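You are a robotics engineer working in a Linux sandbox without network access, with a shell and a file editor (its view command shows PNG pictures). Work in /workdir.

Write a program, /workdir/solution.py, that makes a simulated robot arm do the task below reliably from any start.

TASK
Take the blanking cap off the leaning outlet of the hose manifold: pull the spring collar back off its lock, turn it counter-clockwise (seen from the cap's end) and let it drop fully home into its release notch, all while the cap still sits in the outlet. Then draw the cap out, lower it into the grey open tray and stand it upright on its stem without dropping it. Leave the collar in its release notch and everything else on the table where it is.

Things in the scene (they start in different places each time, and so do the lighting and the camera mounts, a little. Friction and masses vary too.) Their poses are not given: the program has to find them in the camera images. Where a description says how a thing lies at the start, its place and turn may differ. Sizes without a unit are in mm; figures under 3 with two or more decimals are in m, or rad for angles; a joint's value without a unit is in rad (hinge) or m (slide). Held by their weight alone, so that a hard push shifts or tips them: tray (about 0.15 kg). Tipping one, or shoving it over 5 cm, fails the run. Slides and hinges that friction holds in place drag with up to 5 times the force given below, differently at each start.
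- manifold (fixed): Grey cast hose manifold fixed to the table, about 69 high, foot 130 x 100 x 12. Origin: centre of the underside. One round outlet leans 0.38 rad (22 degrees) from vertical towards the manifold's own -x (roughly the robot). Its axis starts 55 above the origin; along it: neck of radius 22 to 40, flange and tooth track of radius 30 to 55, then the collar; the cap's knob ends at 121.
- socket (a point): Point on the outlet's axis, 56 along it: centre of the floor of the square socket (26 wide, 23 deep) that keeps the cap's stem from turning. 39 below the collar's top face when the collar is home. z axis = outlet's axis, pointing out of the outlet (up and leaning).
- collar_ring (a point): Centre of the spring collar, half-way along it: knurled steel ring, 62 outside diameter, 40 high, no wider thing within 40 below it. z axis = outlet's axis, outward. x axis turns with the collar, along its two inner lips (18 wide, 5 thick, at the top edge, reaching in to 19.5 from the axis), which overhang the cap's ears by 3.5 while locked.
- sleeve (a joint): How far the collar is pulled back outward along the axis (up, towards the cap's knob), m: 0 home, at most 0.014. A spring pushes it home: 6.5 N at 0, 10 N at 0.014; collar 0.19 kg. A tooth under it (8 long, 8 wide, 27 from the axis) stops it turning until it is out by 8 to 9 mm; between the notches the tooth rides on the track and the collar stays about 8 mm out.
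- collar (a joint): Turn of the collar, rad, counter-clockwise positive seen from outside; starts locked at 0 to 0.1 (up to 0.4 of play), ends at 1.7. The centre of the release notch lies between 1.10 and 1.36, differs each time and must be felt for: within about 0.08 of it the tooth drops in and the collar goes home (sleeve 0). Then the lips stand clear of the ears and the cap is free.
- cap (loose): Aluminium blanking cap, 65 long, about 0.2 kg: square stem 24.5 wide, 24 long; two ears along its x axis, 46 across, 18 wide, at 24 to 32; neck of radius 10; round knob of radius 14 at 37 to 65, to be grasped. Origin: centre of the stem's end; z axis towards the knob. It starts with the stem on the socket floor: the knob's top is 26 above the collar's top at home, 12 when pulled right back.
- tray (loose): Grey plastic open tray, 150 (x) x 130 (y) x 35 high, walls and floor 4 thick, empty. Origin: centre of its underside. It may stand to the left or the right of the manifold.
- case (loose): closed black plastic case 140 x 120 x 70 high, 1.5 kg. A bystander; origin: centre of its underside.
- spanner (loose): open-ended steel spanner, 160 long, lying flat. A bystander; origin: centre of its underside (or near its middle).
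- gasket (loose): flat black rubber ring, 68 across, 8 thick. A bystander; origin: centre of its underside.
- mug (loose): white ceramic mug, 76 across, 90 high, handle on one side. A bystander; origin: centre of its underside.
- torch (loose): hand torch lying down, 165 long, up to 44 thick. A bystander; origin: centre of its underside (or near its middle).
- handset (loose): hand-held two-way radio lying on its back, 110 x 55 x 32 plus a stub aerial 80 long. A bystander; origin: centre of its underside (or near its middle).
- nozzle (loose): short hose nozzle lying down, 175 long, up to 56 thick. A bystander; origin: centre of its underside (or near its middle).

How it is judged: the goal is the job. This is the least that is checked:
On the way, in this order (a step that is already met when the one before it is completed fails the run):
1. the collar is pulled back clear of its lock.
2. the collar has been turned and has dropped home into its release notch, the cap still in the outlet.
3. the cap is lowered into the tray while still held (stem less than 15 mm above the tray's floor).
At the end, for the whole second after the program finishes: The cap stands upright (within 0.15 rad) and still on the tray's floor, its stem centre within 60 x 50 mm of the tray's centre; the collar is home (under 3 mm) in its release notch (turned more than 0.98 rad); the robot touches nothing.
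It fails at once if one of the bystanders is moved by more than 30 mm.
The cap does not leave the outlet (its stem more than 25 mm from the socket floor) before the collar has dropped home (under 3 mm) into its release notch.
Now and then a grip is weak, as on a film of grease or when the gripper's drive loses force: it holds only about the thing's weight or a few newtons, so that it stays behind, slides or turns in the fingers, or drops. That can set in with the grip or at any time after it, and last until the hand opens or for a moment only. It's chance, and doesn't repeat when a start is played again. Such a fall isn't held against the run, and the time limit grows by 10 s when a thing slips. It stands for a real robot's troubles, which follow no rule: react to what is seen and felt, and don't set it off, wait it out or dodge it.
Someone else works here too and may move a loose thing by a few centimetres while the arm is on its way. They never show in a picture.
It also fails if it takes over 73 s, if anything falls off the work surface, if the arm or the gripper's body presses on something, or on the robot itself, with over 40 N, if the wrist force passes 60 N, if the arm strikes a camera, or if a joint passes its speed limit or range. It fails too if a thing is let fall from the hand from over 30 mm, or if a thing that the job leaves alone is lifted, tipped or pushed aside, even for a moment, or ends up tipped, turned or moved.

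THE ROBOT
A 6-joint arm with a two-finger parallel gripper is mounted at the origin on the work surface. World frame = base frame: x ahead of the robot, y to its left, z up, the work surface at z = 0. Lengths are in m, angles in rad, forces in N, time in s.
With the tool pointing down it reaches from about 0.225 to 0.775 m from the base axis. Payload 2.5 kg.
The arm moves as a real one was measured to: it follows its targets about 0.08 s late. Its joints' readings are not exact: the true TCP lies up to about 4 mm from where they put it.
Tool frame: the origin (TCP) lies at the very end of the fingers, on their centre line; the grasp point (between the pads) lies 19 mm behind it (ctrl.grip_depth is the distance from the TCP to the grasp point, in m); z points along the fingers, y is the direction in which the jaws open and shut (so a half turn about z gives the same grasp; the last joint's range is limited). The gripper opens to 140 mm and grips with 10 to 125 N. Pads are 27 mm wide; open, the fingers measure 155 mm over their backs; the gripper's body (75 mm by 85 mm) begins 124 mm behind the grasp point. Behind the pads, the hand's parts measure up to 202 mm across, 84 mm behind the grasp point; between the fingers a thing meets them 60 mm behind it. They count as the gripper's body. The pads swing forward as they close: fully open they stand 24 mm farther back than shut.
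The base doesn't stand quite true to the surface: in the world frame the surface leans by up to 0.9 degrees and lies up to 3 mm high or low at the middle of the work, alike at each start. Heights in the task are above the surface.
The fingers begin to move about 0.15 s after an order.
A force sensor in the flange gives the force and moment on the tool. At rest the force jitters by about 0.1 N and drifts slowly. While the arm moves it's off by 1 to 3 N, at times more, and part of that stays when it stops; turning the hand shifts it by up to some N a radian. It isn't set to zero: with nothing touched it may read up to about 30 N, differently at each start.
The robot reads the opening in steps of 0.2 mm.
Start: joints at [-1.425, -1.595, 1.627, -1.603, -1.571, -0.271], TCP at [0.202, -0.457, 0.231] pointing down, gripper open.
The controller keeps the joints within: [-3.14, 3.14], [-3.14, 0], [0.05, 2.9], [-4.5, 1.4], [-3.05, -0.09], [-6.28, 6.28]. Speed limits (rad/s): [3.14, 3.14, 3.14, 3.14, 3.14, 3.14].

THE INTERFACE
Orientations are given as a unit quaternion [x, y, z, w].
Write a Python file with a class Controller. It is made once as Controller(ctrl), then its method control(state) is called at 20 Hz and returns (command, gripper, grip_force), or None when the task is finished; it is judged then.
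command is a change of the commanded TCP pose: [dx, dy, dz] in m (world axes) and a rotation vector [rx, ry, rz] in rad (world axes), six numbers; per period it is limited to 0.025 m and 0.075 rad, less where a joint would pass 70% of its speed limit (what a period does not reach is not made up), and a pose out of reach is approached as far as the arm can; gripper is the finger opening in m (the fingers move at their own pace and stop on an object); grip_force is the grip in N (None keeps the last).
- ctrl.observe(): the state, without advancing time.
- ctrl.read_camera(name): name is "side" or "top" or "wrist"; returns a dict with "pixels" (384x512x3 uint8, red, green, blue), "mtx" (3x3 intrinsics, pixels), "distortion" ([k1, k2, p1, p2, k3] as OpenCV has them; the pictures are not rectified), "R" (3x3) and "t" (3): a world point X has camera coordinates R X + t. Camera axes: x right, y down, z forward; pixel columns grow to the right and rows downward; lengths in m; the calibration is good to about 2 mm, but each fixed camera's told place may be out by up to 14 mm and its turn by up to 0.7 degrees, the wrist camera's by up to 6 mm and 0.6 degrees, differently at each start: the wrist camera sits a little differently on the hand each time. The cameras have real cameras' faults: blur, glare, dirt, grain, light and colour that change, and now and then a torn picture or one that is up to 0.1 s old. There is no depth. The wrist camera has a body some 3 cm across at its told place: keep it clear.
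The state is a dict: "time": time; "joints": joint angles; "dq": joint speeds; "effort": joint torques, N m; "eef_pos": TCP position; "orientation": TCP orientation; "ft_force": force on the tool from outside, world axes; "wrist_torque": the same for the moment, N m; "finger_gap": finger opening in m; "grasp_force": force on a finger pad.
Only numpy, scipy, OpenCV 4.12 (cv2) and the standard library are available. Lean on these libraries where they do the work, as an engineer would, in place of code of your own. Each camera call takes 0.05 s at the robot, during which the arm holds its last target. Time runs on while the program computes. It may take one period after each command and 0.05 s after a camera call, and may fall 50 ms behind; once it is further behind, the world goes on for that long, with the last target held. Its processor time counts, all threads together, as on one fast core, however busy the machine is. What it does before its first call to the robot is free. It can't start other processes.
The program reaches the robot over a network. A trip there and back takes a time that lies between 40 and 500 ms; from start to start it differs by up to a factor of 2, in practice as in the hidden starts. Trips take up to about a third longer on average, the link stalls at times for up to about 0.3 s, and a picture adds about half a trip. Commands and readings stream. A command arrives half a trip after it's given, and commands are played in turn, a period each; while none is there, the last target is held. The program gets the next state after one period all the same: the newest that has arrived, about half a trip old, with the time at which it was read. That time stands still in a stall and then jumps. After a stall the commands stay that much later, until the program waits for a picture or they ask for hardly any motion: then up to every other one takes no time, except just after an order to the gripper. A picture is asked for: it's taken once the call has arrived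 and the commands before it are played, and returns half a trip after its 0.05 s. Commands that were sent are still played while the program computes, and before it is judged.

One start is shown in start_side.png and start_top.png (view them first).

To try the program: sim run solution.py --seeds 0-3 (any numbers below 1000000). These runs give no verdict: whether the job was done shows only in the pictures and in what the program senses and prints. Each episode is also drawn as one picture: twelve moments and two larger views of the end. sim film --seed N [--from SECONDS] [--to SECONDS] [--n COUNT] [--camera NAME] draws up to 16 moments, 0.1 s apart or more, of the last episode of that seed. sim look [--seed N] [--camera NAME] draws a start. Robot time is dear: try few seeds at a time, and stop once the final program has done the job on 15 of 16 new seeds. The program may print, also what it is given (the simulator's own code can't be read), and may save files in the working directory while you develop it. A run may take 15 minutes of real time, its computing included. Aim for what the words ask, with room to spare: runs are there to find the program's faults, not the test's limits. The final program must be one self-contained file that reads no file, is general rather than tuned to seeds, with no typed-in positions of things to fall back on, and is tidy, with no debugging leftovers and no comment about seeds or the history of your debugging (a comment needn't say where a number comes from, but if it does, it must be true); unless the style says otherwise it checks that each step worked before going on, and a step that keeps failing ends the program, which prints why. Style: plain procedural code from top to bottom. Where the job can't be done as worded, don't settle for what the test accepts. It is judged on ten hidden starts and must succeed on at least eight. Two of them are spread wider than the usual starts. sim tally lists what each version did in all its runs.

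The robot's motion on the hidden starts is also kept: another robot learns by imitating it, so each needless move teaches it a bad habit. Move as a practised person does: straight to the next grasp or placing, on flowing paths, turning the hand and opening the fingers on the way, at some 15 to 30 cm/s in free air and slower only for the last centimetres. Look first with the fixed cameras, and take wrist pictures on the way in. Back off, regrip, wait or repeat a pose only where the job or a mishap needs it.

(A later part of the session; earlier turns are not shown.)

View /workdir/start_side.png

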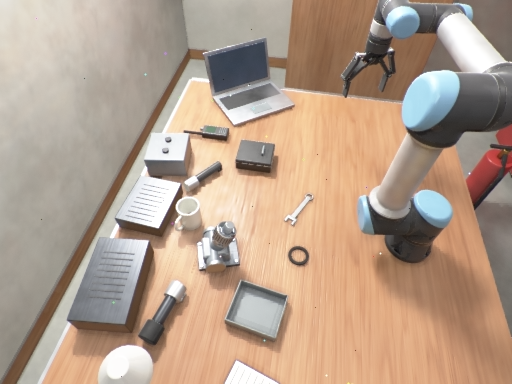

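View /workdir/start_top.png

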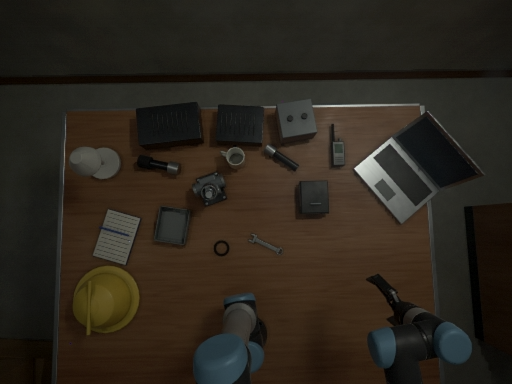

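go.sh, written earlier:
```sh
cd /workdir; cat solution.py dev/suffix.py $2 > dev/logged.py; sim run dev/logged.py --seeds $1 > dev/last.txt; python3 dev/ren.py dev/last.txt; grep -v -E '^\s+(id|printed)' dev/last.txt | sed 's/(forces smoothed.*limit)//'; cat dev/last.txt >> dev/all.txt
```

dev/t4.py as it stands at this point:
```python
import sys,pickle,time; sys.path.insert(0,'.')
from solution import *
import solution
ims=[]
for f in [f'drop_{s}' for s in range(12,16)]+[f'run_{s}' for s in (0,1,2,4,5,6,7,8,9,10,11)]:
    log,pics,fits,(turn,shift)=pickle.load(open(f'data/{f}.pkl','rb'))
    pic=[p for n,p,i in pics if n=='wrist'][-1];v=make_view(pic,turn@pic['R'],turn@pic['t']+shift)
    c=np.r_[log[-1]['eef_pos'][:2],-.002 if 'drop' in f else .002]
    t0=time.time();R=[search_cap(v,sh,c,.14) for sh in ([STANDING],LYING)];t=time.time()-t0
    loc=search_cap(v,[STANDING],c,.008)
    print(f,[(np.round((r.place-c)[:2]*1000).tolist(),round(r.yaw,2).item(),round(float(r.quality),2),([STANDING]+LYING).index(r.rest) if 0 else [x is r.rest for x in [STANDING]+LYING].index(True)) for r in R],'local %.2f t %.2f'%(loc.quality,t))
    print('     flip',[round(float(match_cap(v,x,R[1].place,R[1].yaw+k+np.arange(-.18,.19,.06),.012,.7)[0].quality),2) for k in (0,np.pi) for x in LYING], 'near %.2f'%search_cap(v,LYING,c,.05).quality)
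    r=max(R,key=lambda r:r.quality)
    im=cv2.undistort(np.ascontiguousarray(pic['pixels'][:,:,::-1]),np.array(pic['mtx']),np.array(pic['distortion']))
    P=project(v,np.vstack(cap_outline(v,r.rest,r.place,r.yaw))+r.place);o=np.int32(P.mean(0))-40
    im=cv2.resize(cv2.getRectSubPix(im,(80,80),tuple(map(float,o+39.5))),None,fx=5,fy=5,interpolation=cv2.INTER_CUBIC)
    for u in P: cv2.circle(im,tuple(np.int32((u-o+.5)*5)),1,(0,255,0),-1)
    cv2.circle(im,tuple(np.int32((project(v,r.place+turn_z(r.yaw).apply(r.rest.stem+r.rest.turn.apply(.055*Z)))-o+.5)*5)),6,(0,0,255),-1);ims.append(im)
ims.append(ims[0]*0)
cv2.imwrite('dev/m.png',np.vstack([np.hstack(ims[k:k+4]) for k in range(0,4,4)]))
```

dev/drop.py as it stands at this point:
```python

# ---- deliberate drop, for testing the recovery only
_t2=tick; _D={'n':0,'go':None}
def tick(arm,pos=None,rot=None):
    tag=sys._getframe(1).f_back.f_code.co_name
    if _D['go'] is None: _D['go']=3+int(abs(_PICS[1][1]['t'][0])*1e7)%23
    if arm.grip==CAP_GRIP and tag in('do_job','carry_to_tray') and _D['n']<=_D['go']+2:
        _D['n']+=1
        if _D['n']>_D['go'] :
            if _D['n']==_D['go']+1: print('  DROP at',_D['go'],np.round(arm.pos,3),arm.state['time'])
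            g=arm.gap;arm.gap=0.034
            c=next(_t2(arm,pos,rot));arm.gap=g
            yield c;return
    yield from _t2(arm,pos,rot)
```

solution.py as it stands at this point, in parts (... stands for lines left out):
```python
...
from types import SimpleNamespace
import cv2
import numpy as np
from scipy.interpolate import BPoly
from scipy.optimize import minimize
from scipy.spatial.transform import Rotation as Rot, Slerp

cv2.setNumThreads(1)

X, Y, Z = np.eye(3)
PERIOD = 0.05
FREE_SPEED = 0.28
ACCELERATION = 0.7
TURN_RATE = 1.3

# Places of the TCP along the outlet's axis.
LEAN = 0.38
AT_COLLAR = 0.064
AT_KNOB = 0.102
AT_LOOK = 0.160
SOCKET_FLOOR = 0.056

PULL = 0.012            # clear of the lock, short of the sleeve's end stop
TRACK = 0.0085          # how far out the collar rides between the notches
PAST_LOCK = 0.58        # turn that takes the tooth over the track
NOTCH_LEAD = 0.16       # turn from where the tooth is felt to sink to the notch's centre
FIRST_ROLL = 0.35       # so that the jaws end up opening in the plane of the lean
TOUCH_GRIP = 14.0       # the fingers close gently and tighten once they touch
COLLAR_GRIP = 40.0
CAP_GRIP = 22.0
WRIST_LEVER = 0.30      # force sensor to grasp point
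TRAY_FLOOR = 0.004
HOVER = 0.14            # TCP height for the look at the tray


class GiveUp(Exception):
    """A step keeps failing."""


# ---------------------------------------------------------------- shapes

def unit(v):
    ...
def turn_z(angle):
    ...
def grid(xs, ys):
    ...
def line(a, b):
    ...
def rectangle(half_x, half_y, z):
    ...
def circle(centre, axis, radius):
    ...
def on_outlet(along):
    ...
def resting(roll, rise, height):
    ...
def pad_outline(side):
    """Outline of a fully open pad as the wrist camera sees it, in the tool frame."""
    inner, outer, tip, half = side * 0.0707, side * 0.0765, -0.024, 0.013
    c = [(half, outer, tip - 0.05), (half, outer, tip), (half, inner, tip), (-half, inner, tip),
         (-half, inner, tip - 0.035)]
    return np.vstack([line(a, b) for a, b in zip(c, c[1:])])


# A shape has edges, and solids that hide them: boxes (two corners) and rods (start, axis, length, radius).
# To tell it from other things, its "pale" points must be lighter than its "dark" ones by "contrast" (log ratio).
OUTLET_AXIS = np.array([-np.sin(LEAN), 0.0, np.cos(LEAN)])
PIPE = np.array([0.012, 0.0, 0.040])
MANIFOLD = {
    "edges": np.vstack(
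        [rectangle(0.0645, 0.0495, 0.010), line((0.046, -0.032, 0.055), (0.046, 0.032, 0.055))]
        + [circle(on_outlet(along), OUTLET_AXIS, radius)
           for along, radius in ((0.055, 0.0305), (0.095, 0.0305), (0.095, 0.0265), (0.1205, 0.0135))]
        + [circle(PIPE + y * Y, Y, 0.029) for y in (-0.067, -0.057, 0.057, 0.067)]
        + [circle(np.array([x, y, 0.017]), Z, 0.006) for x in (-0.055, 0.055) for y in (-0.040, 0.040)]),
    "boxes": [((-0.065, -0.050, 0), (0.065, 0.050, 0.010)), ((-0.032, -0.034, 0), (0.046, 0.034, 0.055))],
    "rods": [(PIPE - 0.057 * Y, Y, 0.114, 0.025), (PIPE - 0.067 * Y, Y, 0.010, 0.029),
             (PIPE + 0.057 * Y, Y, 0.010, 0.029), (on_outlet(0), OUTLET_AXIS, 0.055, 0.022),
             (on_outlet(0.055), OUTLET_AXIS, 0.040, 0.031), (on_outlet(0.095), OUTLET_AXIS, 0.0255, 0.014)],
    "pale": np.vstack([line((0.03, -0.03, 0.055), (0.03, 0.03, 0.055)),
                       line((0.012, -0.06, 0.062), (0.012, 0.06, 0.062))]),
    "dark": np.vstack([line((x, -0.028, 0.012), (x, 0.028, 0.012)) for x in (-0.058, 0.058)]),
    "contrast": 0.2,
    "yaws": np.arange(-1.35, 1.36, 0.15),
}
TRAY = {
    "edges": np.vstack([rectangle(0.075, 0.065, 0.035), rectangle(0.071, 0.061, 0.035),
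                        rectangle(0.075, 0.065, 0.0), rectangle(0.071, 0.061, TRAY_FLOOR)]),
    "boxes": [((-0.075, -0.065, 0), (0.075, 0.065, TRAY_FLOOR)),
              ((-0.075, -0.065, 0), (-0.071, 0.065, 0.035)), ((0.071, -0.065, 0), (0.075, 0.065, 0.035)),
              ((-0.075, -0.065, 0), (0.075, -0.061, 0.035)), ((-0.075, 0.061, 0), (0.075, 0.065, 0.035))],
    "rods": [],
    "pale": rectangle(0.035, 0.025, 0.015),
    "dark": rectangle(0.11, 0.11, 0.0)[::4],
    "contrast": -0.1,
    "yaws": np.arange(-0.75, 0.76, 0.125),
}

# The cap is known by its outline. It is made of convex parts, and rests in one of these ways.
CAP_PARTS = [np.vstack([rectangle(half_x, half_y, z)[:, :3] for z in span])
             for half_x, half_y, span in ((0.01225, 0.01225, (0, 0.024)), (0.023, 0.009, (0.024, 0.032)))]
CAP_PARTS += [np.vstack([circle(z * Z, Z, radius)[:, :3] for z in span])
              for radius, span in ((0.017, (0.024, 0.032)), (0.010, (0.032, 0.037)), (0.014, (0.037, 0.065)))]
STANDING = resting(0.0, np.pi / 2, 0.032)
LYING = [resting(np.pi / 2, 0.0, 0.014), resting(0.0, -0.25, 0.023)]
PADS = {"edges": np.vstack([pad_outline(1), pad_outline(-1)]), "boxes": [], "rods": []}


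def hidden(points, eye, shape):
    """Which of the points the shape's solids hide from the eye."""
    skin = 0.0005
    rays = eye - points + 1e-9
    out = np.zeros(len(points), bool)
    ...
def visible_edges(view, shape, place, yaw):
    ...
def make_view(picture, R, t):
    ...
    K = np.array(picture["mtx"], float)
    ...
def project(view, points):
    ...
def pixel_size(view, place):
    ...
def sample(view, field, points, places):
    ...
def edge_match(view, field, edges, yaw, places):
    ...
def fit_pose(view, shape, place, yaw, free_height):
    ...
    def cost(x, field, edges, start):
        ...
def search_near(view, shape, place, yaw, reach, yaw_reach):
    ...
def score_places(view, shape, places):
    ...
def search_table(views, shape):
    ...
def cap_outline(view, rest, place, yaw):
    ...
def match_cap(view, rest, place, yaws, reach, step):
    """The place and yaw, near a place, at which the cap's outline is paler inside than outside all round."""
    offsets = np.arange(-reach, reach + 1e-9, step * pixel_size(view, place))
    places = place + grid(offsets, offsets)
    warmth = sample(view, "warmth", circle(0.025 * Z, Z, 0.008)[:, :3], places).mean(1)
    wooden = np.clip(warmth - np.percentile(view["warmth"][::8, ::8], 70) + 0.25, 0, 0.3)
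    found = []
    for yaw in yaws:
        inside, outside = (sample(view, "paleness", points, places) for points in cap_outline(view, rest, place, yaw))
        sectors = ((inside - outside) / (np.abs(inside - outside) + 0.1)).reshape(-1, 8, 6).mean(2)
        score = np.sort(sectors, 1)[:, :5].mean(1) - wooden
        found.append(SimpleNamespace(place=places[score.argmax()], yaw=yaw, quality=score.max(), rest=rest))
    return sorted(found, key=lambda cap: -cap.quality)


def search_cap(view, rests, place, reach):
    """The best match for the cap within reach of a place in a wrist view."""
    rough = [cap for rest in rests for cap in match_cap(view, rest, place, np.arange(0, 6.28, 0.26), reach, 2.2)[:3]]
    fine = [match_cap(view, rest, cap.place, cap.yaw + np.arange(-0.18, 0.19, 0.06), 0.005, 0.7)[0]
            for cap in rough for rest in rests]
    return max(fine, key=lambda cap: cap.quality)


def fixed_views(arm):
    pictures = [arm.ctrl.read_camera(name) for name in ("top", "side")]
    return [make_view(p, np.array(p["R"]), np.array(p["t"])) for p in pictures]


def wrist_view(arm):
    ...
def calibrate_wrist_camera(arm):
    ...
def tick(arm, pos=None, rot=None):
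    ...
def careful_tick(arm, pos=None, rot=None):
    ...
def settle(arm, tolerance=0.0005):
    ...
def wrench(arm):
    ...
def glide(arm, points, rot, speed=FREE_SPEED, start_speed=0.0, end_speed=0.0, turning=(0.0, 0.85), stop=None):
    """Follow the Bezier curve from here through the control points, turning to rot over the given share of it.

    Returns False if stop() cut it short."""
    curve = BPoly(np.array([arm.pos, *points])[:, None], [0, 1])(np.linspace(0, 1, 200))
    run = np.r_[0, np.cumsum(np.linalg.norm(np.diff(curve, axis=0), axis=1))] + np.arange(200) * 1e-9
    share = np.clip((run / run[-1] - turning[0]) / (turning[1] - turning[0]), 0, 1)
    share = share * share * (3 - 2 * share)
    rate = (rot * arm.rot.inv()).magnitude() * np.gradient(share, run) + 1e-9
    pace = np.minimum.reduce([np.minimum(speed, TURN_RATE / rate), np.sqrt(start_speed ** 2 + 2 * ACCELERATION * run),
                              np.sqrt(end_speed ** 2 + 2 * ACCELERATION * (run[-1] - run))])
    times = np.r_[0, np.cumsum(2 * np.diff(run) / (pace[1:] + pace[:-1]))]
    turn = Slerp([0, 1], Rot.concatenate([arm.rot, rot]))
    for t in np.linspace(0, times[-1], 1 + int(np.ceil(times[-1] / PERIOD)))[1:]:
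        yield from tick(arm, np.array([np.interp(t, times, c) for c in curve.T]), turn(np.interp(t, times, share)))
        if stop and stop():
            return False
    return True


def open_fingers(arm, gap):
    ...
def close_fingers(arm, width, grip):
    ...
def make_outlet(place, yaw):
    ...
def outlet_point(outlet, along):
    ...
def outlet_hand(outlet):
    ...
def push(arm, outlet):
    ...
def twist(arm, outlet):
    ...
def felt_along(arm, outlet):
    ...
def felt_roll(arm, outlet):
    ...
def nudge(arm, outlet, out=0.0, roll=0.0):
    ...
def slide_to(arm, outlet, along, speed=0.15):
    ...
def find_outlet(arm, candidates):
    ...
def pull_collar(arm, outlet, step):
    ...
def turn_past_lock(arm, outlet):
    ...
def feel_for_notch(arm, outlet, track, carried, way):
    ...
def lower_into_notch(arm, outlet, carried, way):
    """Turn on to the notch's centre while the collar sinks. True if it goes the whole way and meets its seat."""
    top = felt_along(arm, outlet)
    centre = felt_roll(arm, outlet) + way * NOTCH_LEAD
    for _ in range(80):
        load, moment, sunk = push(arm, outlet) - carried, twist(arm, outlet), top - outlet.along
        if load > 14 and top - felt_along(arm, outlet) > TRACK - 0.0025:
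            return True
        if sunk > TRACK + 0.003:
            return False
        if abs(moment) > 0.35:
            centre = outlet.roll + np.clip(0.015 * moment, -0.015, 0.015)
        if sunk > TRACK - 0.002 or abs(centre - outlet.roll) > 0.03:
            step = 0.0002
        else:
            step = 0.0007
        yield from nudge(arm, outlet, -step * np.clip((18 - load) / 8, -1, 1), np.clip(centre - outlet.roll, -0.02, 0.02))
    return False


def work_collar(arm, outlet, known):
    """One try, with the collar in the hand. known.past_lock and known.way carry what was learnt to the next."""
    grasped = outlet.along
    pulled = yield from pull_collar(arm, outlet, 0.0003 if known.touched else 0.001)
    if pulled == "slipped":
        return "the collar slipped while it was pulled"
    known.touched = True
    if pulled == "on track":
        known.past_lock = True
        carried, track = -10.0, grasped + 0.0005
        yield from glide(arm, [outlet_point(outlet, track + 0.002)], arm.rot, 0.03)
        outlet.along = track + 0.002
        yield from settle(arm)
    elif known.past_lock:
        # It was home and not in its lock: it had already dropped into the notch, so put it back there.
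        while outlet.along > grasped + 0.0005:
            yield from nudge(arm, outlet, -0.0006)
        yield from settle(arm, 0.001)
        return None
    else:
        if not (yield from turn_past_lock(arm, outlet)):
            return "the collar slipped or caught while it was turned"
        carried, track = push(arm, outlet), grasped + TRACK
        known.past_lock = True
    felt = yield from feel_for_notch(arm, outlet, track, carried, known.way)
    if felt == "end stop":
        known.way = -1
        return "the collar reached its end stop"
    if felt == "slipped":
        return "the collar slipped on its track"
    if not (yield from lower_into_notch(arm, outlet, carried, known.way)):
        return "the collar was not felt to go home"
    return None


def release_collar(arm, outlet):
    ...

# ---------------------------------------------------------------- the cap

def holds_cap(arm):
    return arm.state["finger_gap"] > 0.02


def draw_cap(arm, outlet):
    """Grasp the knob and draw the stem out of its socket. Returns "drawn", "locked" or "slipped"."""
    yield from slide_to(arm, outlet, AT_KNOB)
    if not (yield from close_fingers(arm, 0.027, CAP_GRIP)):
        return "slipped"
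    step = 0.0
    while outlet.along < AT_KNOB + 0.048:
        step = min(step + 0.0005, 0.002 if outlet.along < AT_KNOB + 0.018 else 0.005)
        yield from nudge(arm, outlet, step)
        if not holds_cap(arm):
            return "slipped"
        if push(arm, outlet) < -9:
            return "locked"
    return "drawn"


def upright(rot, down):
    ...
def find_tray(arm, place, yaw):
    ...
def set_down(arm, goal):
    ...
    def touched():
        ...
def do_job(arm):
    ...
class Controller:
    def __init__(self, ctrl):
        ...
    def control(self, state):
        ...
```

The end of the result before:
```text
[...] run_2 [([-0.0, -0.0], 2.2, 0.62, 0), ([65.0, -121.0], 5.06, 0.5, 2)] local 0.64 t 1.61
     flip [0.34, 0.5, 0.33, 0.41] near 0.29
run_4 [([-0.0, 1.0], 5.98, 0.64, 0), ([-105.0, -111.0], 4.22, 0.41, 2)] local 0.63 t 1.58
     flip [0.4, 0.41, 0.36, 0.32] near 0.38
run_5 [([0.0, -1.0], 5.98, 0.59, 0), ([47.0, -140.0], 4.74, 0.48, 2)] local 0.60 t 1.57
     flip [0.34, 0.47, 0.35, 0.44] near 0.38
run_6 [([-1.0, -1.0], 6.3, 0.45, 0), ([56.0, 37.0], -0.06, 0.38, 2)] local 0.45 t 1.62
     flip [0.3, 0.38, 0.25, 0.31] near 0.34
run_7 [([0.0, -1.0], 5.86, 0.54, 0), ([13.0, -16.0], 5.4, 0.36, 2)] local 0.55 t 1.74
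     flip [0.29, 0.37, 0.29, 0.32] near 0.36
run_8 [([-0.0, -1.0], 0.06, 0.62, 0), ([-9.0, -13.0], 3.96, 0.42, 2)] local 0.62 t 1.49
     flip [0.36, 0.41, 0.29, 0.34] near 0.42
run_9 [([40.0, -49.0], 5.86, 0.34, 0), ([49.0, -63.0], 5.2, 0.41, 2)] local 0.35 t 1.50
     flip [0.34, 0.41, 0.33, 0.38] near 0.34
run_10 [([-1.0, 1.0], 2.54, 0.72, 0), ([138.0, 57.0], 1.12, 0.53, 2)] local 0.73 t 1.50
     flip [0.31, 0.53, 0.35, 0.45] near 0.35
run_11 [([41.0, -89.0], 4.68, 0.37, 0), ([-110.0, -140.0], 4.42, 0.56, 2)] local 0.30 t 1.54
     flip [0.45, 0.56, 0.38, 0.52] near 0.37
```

```bash
cd /workdir; python3 - <<'E'
s=open('solution.py').read()
def rep(a,b):
    global s
    assert s.count(a)==1,a
    s=s.replace(a,b)
def cut(a,b,new=''):
    global s
    i=s.index(a);j=s.index(b,i);s=s[:i]+new+s[j:]
rep('''PADS = {"edges": np.vstack([pad_outline(1), pad_outline(-1)]), "boxes": [], "rods": []}
''','')
rep('''    "yaws": np.arange(-0.75, 0.76, 0.125),
}
''','''    "yaws": np.arange(-0.75, 0.76, 0.125),
}
PADS = {"edges": np.vstack([pad_outline(1), pad_outline(-1)]), "boxes": [], "rods": []}
KNOB_TOP = {"edges": circle(0.0645 * Z, Z, 0.0135), "boxes": [], "rods": []}
''')
rep("# The cap is known by its outline.","# A fallen cap is known by its outline.")
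rep("TURN_RATE = 1.3\n","TURN_ARM = 0.2          # a turn of the hand counts as a path of this radius\n")
rep("SOCKET_FLOOR = 0.056\n","HOLD = AT_KNOB - 0.056   # from the end of the cap's stem to the TCP\n")
rep("HOVER = 0.14            # TCP height for the look at the tray\n","HOVER = 0.14            # TCP height for the look at the tray\nSURVEY = 0.20           # and for the search for a fallen cap\n")
cut("    curve = BPoly","    for t in np.linspace",'''    curve = BPoly(np.array([arm.pos, *points])[:, None], [0, 1])(np.linspace(0, 1, 200))
    steps = np.linalg.norm(np.diff(curve, axis=0), axis=1) + 1e-8
    share = np.clip((np.r_[0, np.cumsum(steps)] / steps.sum() - turning[0]) / (turning[1] - turning[0]), 0, 1)
    share = share * share * (3 - 2 * share)
    steps = np.hypot(steps, TURN_ARM * (rot * arm.rot.inv()).magnitude() * np.diff(share))
    run = np.r_[0, np.cumsum(steps)]
    pace = np.minimum(speed, np.sqrt(np.minimum(start_speed ** 2 + 2 * ACCELERATION * run,
                                                end_speed ** 2 + 2 * ACCELERATION * (run[-1] - run))))
    times = np.r_[0, np.cumsum(2 * steps / (pace[1:] + pace[:-1]))]
    turn = Slerp([0, 1], Rot.concatenate([arm.rot, rot]))
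''')
rep("    for _ in range(80):\n        load","    for _ in range(45):\n        load")
rep("< -19:","< -18:")
rep("0.0003 if known.touched","0.00025 if known.touched")
cut("def draw_cap","class Controller",'''def draw_cap(arm, outlet, raised):
    """Grasp the knob and draw the cap out. Returns "drawn", "raised", "locked" or "slipped"."""
    grasp = AT_KNOB + raised
    yield from slide_to(arm, outlet, grasp)
    if not (yield from close_fingers(arm, 0.027, CAP_GRIP)):
        return "raised" if holds_cap(arm) else "slipped"
    step = 0.0
    while outlet.along < AT_KNOB + 0.048:
        step = min(step + 0.0005, 0.002 if outlet.along < grasp + 0.018 else 0.005)
        yield from nudge(arm, outlet, step)
        if not holds_cap(arm):
            return "slipped"
        if push(arm, outlet) < -9:
            while outlet.along > grasp + 0.002:
                yield from nudge(arm, outlet, -0.001)
            return "locked"
    return "drawn"


def hand_down(yaw):
    return turn_z(yaw) * Rot.from_rotvec(np.pi * X)


def turn_between(a, b):
    return Rot.align_vectors(b, a)[0]


def measure_tray(arm, tray):
    """Measure the tray from above it; it may have been moved since it was last seen."""
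    for reach, yaw_reach, good in ((0.06, 0.2, 0.27), (0.10, 0.5, 0.2), (0.10, 0.8, 0.2)):
        place, yaw, quality = search_near(wrist_view(arm), TRAY, tray.place, tray.yaw, reach, yaw_reach)
        if quality > good and abs(place[2]) < 0.015:
            tray.place, tray.yaw = np.r_[place[:2], (place[2] + tray.place[2]) / 2], yaw
            return
    raise GiveUp("the tray is not under the hand")


def carry_to_tray(arm, tray, away, rot, start_speed=0.0):
    """Carry the cap off in the direction `away` and over the tray. False if it is lost on the way."""
    hover = np.r_[tray.place[:2], HOVER]
    if not (yield from glide(arm, [arm.pos + away, hover + 0.07 * Z, hover], rot, start_speed=start_speed,
                             turning=(0.1, 0.9), stop=lambda: not holds_cap(arm))):
        return False
    yield from settle(arm, 0.002)
    measure_tray(arm, tray)
    return holds_cap(arm)


def fetch_cap(arm, outlet, tray):
    """Bring the cap from the outlet to above the tray. False if it falls outside the outlet."""
    raised = 0.0
    for _ in range(5):
        outcome = yield from draw_cap(arm, outlet, raised)
        if outcome == "drawn":
            upright = turn_between(outlet.axis, Z) * arm.rot
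            if (yield from carry_to_tray(arm, tray, 0.07 * outlet.axis, upright, start_speed=0.1)):
                return True
            if np.linalg.norm(np.cross(arm.state["eef_pos"] - outlet.start, outlet.axis)) > 0.025:
                return False
            outcome = "slipped"
        print("Gripping again: " + {"slipped": "the cap stayed in the outlet.", "locked": "the cap is held back.",
                                    "raised": "the cap sits on the socket's rim."}[outcome])
        raised = 0.023 if outcome == "raised" else 0.0
        yield from open_fingers(arm, 0.076 if outcome == "locked" else 0.056)
        if outcome == "locked":
            yield from settle(arm)
            yield from release_collar(arm, outlet)
    raise GiveUp("the cap does not come out of the outlet")


def descend(arm, goal, rot, beyond, margin=0.02):
    """Go down to the goal, slowly at the last, and at most `beyond` past it. Stops at a touch, and tells of it."""
    loads = [arm.state["ft_force"][2]]

    def touched(threshold):
        loads.append(arm.state["ft_force"][2])
        return loads[-1] - np.median(loads[-9:-1]) > threshold

    above = goal + margin * Z
    over = 0.3 * above + 0.7 * np.r_[goal[:2], arm.pos[2]]
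    touch = not (yield from glide(arm, [over, above], rot, 0.2, end_speed=0.06, stop=lambda: touched(12)))
    while not touch and arm.pos[2] > goal[2] - beyond:
        yield from careful_tick(arm, arm.pos - Z * np.clip(0.25 * (arm.pos[2] - goal[2] - 0.003), 0.0004, 0.003))
        touch = touched(5)
    if touch:
        yield from tick(arm, np.r_[arm.pos[:2], arm.state["eef_pos"][2]])
    return touch


def stand_cap(arm, tray):
    """Set the upright cap down in the middle of the tray and let go. True if it is then seen standing there."""
    floor = tray.place + TRAY_FLOOR * Z
    yield from descend(arm, floor + HOLD * Z, arm.rot, 0.008)
    held = holds_cap(arm)
    yield from open_fingers(arm, 0.06)
    yield from glide(arm, [arm.pos + 0.07 * Z], arm.rot)
    yield from settle(arm, 0.002)
    return held and any(search_near(wrist_view(arm), KNOB_TOP, floor, 0.0, 0.006, 0.0)[2] > 0.22 for _ in range(2))


# ---------------------------------------------------------------- a fallen cap

def find_fallen_cap(arm, tray):
    """Look for the cap under the hand, then nearer the robot, then at the tray."""
    fall = np.r_[arm.state["eef_pos"][:2], tray.place[2]]
    arm.gap = 0.14
    seen = []
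    for spot in (fall, fall - 0.1 * X, tray.place):
        yield from glide(arm, [np.r_[arm.pos[:2], max(arm.pos[2], SURVEY)], spot - 0.04 * X + SURVEY * Z], hand_down(0))
        yield from settle(arm)
        view = wrist_view(arm)
        standing, lying = (search_cap(view, rests, spot, 0.14) for rests in ([STANDING], LYING))
        cap = standing if standing.quality > lying.quality + 0.05 else lying
        cap.in_tray = np.all(np.abs(turn_z(-tray.yaw).apply(cap.place - tray.place)[:2]) < (0.07, 0.06))
        cap.place[2] += TRAY_FLOOR * cap.in_tray
        if cap.quality > 0.6:
            return cap
        seen.append(cap)
    # On the tray's grey floor the cap stands out less.
    seen = [cap for cap in seen if cap.in_tray and cap.quality > 0.35]
    if not seen:
        raise GiveUp("the fallen cap was not found")
    return max(seen, key=lambda cap: cap.quality)


def grasp_from_above(arm, point, yaw, gap):
    """Grasp the cap at a point, with the jaws across the yaw. If that fails, the hand is raised again."""
    arm.gap = gap
    if (yield from descend(arm, point, hand_down((yaw + np.pi / 2) % np.pi - np.pi / 2), 0.0, margin=0.045)):
        yield from tick(arm, arm.pos + 0.002 * Z)
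    if arm.pos[2] < point[2] + 0.008 and (yield from close_fingers(arm, 0.027, COLLAR_GRIP)):
        return True
    yield from open_fingers(arm, gap)
    yield from glide(arm, [arm.pos + 0.06 * Z], arm.rot)
    return False


def retrieve_cap(arm, tray):
    """Pick the fallen cap up and bring it upright above the tray. False if it is lost again."""
    cap = yield from find_fallen_cap(arm, tray)
    lift = (0.06 if cap.in_tray else 0.25) * Z
    if cap.rest is STANDING:
        return ((yield from grasp_from_above(arm, cap.place + HOLD * Z, 0.0, 0.05))
                and (yield from carry_to_tray(arm, tray, lift, arm.rot)))

    # Lay it in the middle of the tray with its knob towards the robot: there the hand has room to lean.
    heading, hold = turn_z(cap.yaw).apply(X), 0.052
    if not (yield from grasp_from_above(arm, cap.place + (hold - 0.032) * heading + 0.005 * Z, cap.yaw, 0.04)):
        return False
    if arm.state["finger_gap"] < 0.025:     # that is the stem's width, so it lies the other way round
        heading, hold = -heading, 0.065 - hold
    height, knobward = arm.pos[2] - cap.place[2], turn_z(tray.yaw).apply(-X)
    swing = turn_z(np.arctan2(np.cross(heading, knobward)[2], heading @ knobward))
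    if not (yield from carry_to_tray(arm, tray, lift, swing * arm.rot)):
        return False
    grasp = tray.place + TRAY_FLOOR * Z
    yield from descend(arm, grasp + (hold - HOLD) * knobward + height * Z, arm.rot, 0.004)
    yield from open_fingers(arm, 0.07)

    # Grasp the knob with the hand leaning half-way between it and the vertical: half a turn then stands it up.
    lean = turn_between(Z, unit(Z + knobward)) * arm.rot
    grasp[2] = arm.pos[2] - height + 0.014
    yield from glide(arm, [(arm.pos + grasp) / 2 + 0.012 * Z, grasp], lean, 0.2)
    if not (yield from close_fingers(arm, 0.027, COLLAR_GRIP)):
        yield from open_fingers(arm, 0.07)
        return False
    half_turn = Rot.from_rotvec(-np.copysign(3.14, arm.state["joints"][5]) * Z)
    return (yield from glide(arm, [arm.pos + 0.09 * Z], arm.rot * half_turn, turning=(0.35, 1.0),
                             stop=lambda: not holds_cap(arm)))


# ---------------------------------------------------------------- the job

def do_job(arm):
    views = fixed_views(arm)
    arm.camera_error = calibrate_wrist_camera(arm)
    manifolds, trays = search_table(views, MANIFOLD), search_table(views, TRAY)
    if not trays:
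        raise GiveUp("the tray was not found")

    outlet = yield from find_outlet(arm, manifolds)
    surface = (outlet.start - on_outlet(0))[2]
    tray = SimpleNamespace(place=trays[0][0] + surface * Z, yaw=trays[0][1])
    yield from release_collar(arm, outlet)

    holding = yield from fetch_cap(arm, outlet, tray)
    for tries_left in (3, 2, 1, 0):
        if holding and (yield from stand_cap(arm, tray)):
            print("The cap stands in the tray.")
            return
        if tries_left:
            print("The cap has fallen: picking it up.")
            holding = yield from retrieve_cap(arm, tray)
    raise GiveUp("the cap could not be stood in the tray")


''')
open('solution.py','w').write(s)
E
cat > dev/t5.py <<'E'
import sys,pickle,time; sys.path.insert(0,'.')
from solution import *
rng=np.random.default_rng(0)
for f in [f'drop_{s}' for s in range(12,16)]+[f'run_{s}' for s in (0,1,2,4,5,6,7,8,9,10,11)]:
    log,pics,fits,(turn,shift)=pickle.load(open(f'data/{f}.pkl','rb'))
    pic=[p for n,p,i in pics if n=='wrist'][-1];v=make_view(pic,turn@pic['R'],turn@pic['t']+shift)
    c=np.r_[log[-1]['eef_pos'][:2],-.002 if 'drop' in f else .002]
    if 'drop' in f:
        cap=search_cap(v,LYING,c,.14);h=turn_z(cap.yaw).apply(X)
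        print(f,[round(search_near(v,KNOB_TOP,cap.place+k*h,0,.006,0)[2].item(),2) for k in (-.045,-.035,-.025,0,.02)])
    else:
        r=search_near(v,KNOB_TOP,c,0,.006,0);print(f,np.round((r[0]-c)*1000),'%.2f'%r[2],[round(search_near(v,KNOB_TOP,c+d,0,.006,0)[2].item(),2) for d in (.03*X,-.03*X,.03*Y,-.03*Y)])
E
OMP_NUM_THREADS=1 python3 dev/t5.py
```

```text
drop_12 [0.42, 0.43, 0.43, 0.38, 0.12]
drop_13 [0.1, 0.32, 0.32, 0.44, 0.44]
drop_14 [0.13, 0.4, 0.41, 0.15, 0.29]
drop_15 [0.17, 0.17, 0.44, 0.31, 0.28]
run_0 [-1. -1. -1.] 0.50 [0.2, 0.08, 0.15, 0.15]
run_1 [-0. -0. -4.] 0.61 [0.2, 0.19, 0.09, 0.22]
run_2 [-0. -0. -7.] 0.59 [0.1, 0.18, 0.08, 0.18]
run_4 [0. 1. 1.] 0.40 [0.16, 0.23, 0.12, 0.05]
run_5 [-0. -2. -8.] 0.53 [0.13, 0.22, 0.12, 0.22]
run_6 [ -1.  -3. -10.] 0.52 [0.17, 0.07, 0.05, 0.15]
run_7 [ 0. -1. -4.] 0.54 [0.07, 0.17, 0.06, 0.11]
run_8 [ 0. -2. -8.] 0.54 [0.23, 0.14, 0.22, 0.08]
run_9 [-0. -2. -7.] 0.47 [0.13, 0.2, 0.12, 0.16]
run_10 [-0.  1. -2.] 0.61 [0.11, 0.22, 0.14, 0.18]
run_11 [-0. -1. -6.] 0.55 [0.13, 0.24, 0.12, 0.14]
```

```bash
cd /workdir; python3 - <<'E'
s=open('solution.py').read()
def rep(a,b):
    global s
    assert s.count(a)==1,a
    s=s.replace(a,b)
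rep('''KNOB_TOP = {"edges": circle(0.0645 * Z, Z, 0.0135), "boxes": [], "rods": []}
''','')
rep('''    return held and any(search_near(wrist_view(arm), KNOB_TOP, floor, 0.0, 0.006, 0.0)[2] > 0.22 for _ in range(2))
''','''    return held and any(cap_stands(wrist_view(arm), floor) for _ in range(2))
''')
rep('''def fixed_views''','''def cap_stands(view, place):
    """Whether the cap is seen standing at this place rather than lying near it."""
    standing = match_cap(view, STANDING, place, np.arange(0, np.pi, 0.13), 0.007, 0.7)[0].quality
    return standing > 0.5 or standing + 0.12 > search_cap(view, LYING, place, 0.05).quality


def fixed_views''')
rep("# A fallen cap is known","# The loose cap is known")
open('solution.py','w').write(s)
E
sed -i "s/arm.grip==CAP_GRIP and tag in('do_job','carry_to_tray')/arm.grip==CAP_GRIP and tag=='carry_to_tray'/" dev/drop.py
cat >> dev/suffix.py <<'E'
_sc=search_cap
def search_cap(v,rests,p,r):
    c=_sc(v,rests,p,r);print('  cap',len(rests),np.round(c.place*1000),'yaw %.2f q %.2f'%(c.yaw,c.quality),c.rest is LYING[1]);return c
E
bash dev/go.sh 12-14 dev/drop.py | grep -v -E 'PADS|table'
```

```text
seed 12: ran (33.88 s, 4.21 s of it while the program computed)
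  peaks : {'wrist_N': 12.33, 'joint_speed': 0.46}
      fit ['MANIFOLD'] [ 5.656e+02 -2.690e+01 -5.000e-01] d [-3. -8. -0.] yaw 0.301 d -0.007 q 0.37
    The collar is home in its release notch.
      DROP at 6 [ 0.489 -0.084  0.226] 11.5667
    The cap has fallen: picking it up.
      cap 1 [430. -93.  -0.] yaw 5.32 q 0.53 False
      cap 2 [425. -78.  -0.] yaw 1.90 q 0.57 True
      cap 1 [421. -92.  -0.] yaw 1.64 q 0.64 False
      cap 2 [419. -81.  -0.] yaw 1.76 q 0.53 True
    The cap has fallen: picking it up.
      cap 1 [423. -87.  -0.] yaw 5.02 q 0.72 False
      cap 2 [420. -79.  -0.] yaw 1.82 q 0.51 True
    The cap has fallen: picking it up.
      cap 1 [423. -87.  -0.] yaw 1.82 q 0.71 False
      cap 2 [420. -78.  -0.] yaw 1.82 q 0.54 True
    Giving up: the cap could not be stood in the tray.
seed 13: ran (42.92 s, 2.54 s of it while the program computed)
  peaks : {'wrist_N': 14.48, 'joint_speed': 0.56}; upsets: ['tray was moved 32 mm at 11.7 s']
      fit ['MANIFOLD'] [549.3  38.   -2.3] d [ 1. -5. -2.] yaw -0.172 d -0.020 q 0.40
    The collar is home in its release notch.
      DROP at 16 [ 0.474 -0.131  0.22 ] 11.325
    The cap has fallen: picking it up.
      cap 1 [ 459. -248.   -2.] yaw 4.68 q 0.65 False
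      cap 2 [ 453. -259.   -2.] yaw 4.56 q 0.81 False
      fit ['TRAY'] [ 460.8 -381.6   -2.4] d [-13. -35.  -0.] yaw -0.167 d -0.004 q 0.40
      cap 2 [ 473. -421.    2.] yaw 1.04 q 0.38 False
      cap 2 [ 473. -421.    2.] yaw 1.04 q 0.37 False
    The cap has fallen: picking it up.
      cap 1 [ 457. -376.   -2.] yaw 4.62 q 0.73 False
      cap 2 [ 444. -366.   -2.] yaw 2.40 q 0.32 True
      fit ['TRAY'] [ 461.2 -380.6   -2.6] d [ 0.  1. -0.] yaw -0.190 d -0.023 q 0.42
    The cap stands in the tray.
seed 14: ran (32.67 s, 1.66 s of it while the program computed)
  peaks : {'wrist_N': 10.98, 'joint_speed': 0.45}
      fit ['MANIFOLD'] [588.5  47.   -2.7] d [-2. -7. -3.] yaw 0.601 d -0.004 q 0.34
    The collar is home in its release notch.
      DROP at 13 [ 0.503 -0.126  0.224] 12.25
    The cap has fallen: picking it up.
      cap 1 [ 526. -233.   -3.] yaw 5.90 q 0.64 False
      cap 2 [ 530. -238.   -3.] yaw 5.66 q 0.65 True
      fit ['TRAY'] [ 445.3 -372.5   -1.2] d [-11.  -7.   2.] yaw 0.030 d -0.032 q 0.32
    The cap stands in the tray.
seed 12 drawn, picture: /workdir/pics/film_38_12.png
seed 13 drawn, picture: /workdir/pics/film_38_13.png
seed 14 drawn, picture: /workdir/pics/film_38_14.png
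3 run
```

```bash
cd /workdir; for s in 12 13 14; do cp data/run_$s.pkl data/rec_$s.pkl; done; python3 -c "
import cv2,numpy as np,pickle
rows=[]
for s in (12,13,14):
  W=[p['pixels'][:,:,::-1] for n,p,i in pickle.load(open(f'data/run_{s}.pkl','rb'))[1] if n=='wrist'][2:6]
  W+=[W[0]*0]*(4-len(W)); rows.append(np.hstack(W))
cv2.imwrite('dev/m.png',np.vstack(rows))
"; sim film --seed 14 --from 15 --to 32 --n 16
```

View /workdir/dev/m.png

View /workdir/pics/film_38_14.png

```text
picture: /workdir/pics/part_0_14.png
```

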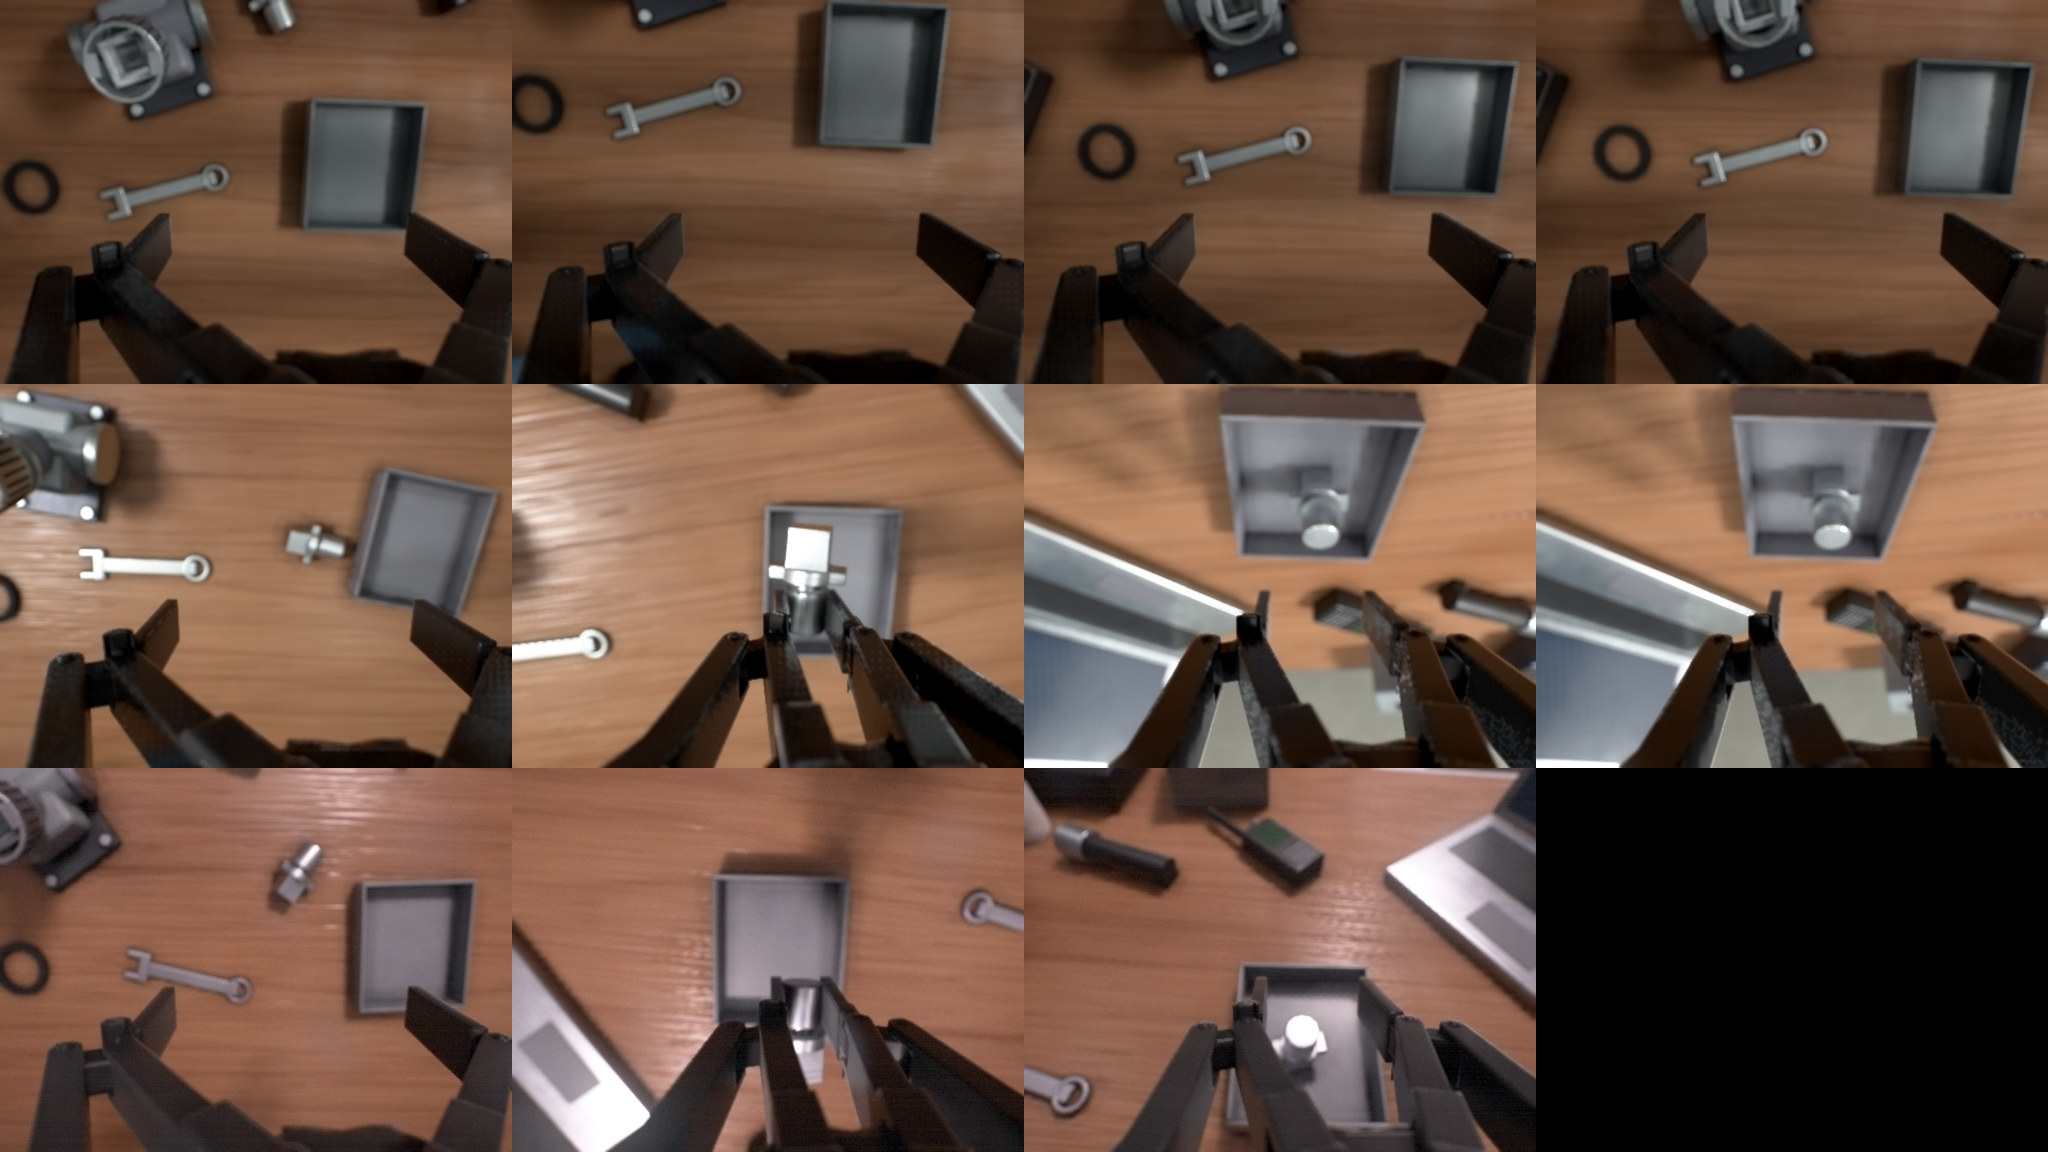

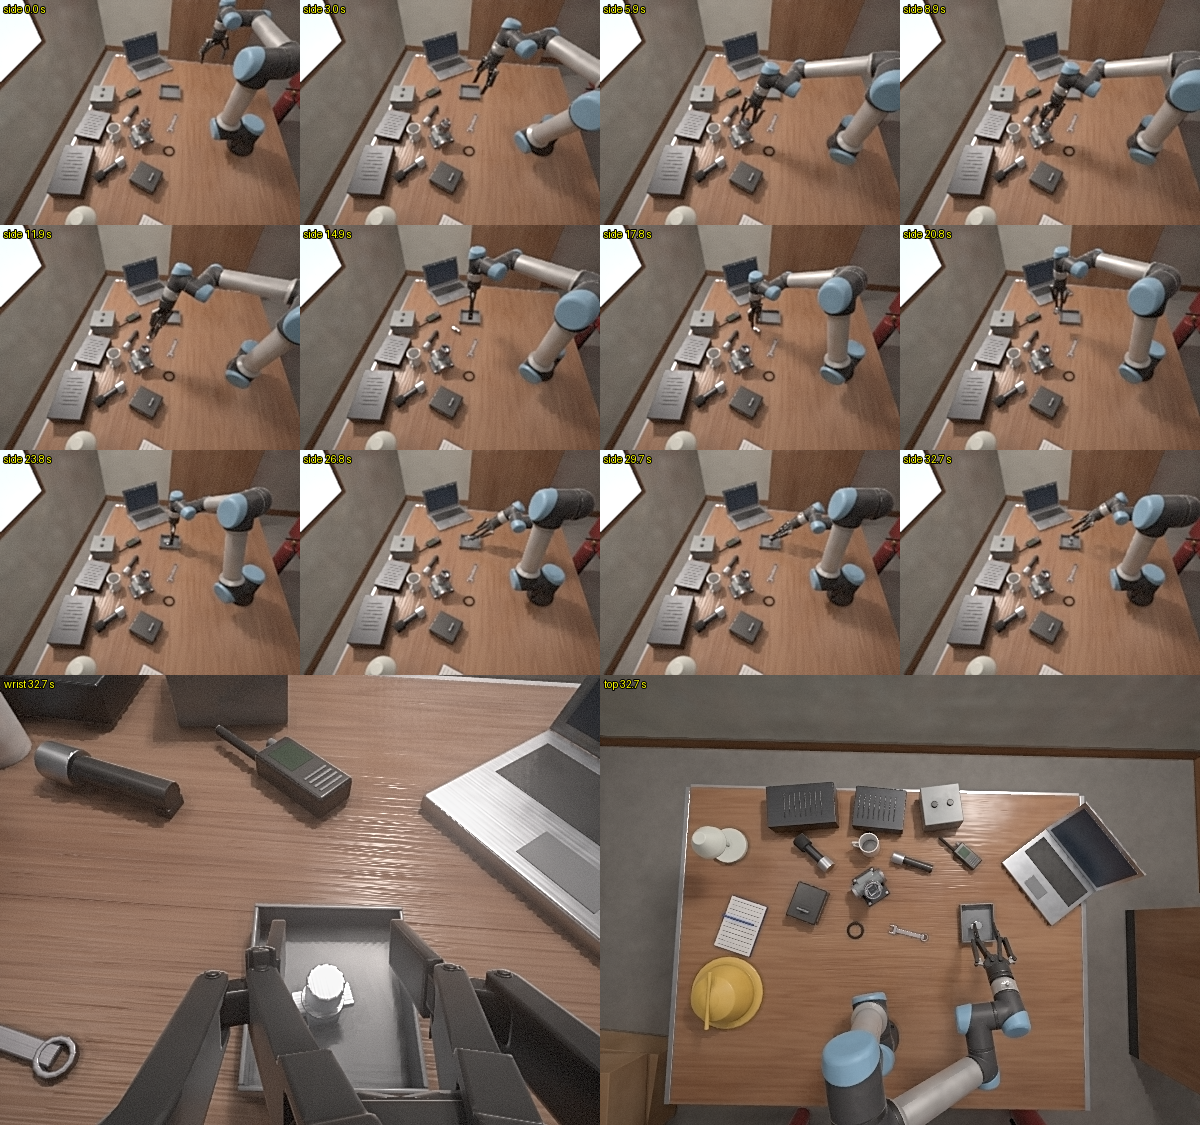

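```bash
cd /workdir; python3 - <<'E'
s=open('solution.py').read()
def rep(a,b):
    global s
    assert s.count(a)==1,a
    s=s.replace(a,b)
def cut(a,b,new=''):
    global s
    i=s.index(a);j=s.index(b,i);s=s[:i]+new+s[j:]
rep('''    yield from glide(arm, [arm.pos + 0.07 * Z], arm.rot)
    yield from settle(arm, 0.002)
    return held''','''    yield from glide(arm, [arm.pos + 0.07 * Z], turn_between(arm.rot.apply(Z), -Z) * arm.rot, turning=(0.5, 1.0))
    yield from settle(arm, 0.002)
    return held''')
cut('def find_fallen_cap','def grasp_from_above','''def in_tray(tray, place):
    return np.all(np.abs(turn_z(-tray.yaw).apply(place - tray.place)[:2]) < (0.07, 0.06))


def find_fallen_cap(arm, tray):
    """Look for the cap under the hand; unless it is plain to see there, also at the tray and further around."""
    fall = np.r_[arm.state["eef_pos"][:2], tray.place[2]]
    arm.gap = 0.14
    seen = []
    for spot in (fall, tray.place, fall + 0.14 * X, fall - 0.1 * X):
        yield from glide(arm, [np.r_[arm.pos[:2], max(arm.pos[2], SURVEY)], spot - 0.04 * X + SURVEY * Z], hand_down(0))
        yield from settle(arm)
        view = wrist_view(arm)
        cap = search_cap(view, LYING, spot, 0.17)
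        standing = search_cap(view, [STANDING], tray.place, 0.06)
        if standing.quality > cap.quality + 0.05:
            cap = standing
        if in_tray(tray, cap.place):
            cap.place[2] += TRAY_FLOOR
            cap.quality += 0.15     # it stands out less on the tray's grey floor
        if cap.quality > 0.68:
            return cap
        seen.append(cap)
    cap = max(seen, key=lambda cap: cap.quality)
    if cap.quality < 0.55:
        raise GiveUp("the fallen cap was not found")
    return cap


''')
rep("(0.06 if cap.in_tray else 0.25)","(0.06 if in_tray(tray, cap.place) else 0.25)")
rep('''    warmth = sample(view, "warmth", circle(0.025 * Z, Z, 0.008)[:, :3], places).mean(1)
    wooden = np.clip(warmth - np.percentile(view["warmth"][::8, ::8], 70) + 0.25, 0, 0.3)
''','''    wood = np.percentile(view["warmth"][::8, ::8], 70)
''')
rep('''        inside, outside = (sample(view, "paleness", points, places) for points in cap_outline(view, rest, place, yaw))
''','''        outline = cap_outline(view, rest, place, yaw)
        inside, outside = (sample(view, "paleness", points, places) for points in outline)
        wooden = np.clip(sample(view, "warmth", 0.8 * outline[0][::3] + 0.004 * Z, places) - wood + 0.3, 0, 0.5).mean(1)
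''')
open('solution.py','w').write(s)
E
cat > dev/t6.py <<'E'
import sys,pickle,time; sys.path.insert(0,'.')
from solution import *
for f,k in [(f'drop_{s}',-1) for s in range(12,16)]+[('rec_12',2),('rec_12',3),('rec_12',4),('rec_13',2),('rec_14',2)]:
    log,pics,fits,(turn,shift)=pickle.load(open(f'data/{f}.pkl','rb'))
    n,pic,i=[p for p in pics if p[0]=='wrist'][k];v=make_view(pic,turn@pic['R'],turn@pic['t']+shift)
    c=np.r_[log[min(i,len(log)-1)]['eef_pos'][:2]+[.04,0],-.002]
    t0=time.time();r=search_cap(v,LYING,c,.17);print(f,k,np.round(r.place*1000),'%.2f q %.2f t %.2f'%(r.yaw,r.quality,time.time()-t0))
for s in (0,1,2,4,5,6,7,8,9,10,11):
    log,pics,fits,(turn,shift)=pickle.load(open(f'data/run_{s}.pkl','rb'))
    pic=pics[-1][1];v=make_view(pic,turn@pic['R'],turn@pic['t']+shift);c=np.r_[log[-1]['eef_pos'][:2],0.002]
    print(s,'%.2f %.2f'%(match_cap(v, STANDING, c, np.arange(0, np.pi, 0.13), 0.007, 0.7)[0].quality,search_cap(v,LYING,c,.05).quality))
E
OMP_NUM_THREADS=1 python3 dev/t6.py
```

```text
drop_12 -1 [ 559. -190.   -2.] 0.08 q 0.83 t 1.15
drop_13 -1 [ 503. -274.   -2.] 5.60 q 0.82 t 1.14
drop_14 -1 [ 510. -258.   -2.] 4.68 q 0.66 t 1.32
drop_15 -1 [ 580. -201.   -2.] 6.10 q 0.70 t 1.54
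rec_12 2 [424. -79.  -2.] 1.88 q 0.55 t 1.50
rec_12 3 [419. -82.  -2.] 1.76 q 0.52 t 1.27
rec_12 4 [590.   1.  -2.] 3.12 q 0.57 t 1.50
rec_13 2 [ 454. -259.   -2.] 4.56 q 0.81 t 1.28
rec_14 2 [ 530. -238.   -2.] 5.66 q 0.65 t 1.22
0 0.65 0.34
1 0.52 0.37
2 0.62 0.29
4 0.63 0.38
5 0.59 0.38
6 0.47 0.34
7 0.54 0.36
8 0.60 0.42
9 0.33 0.34
10 0.71 0.35
11 0.29 0.37
```

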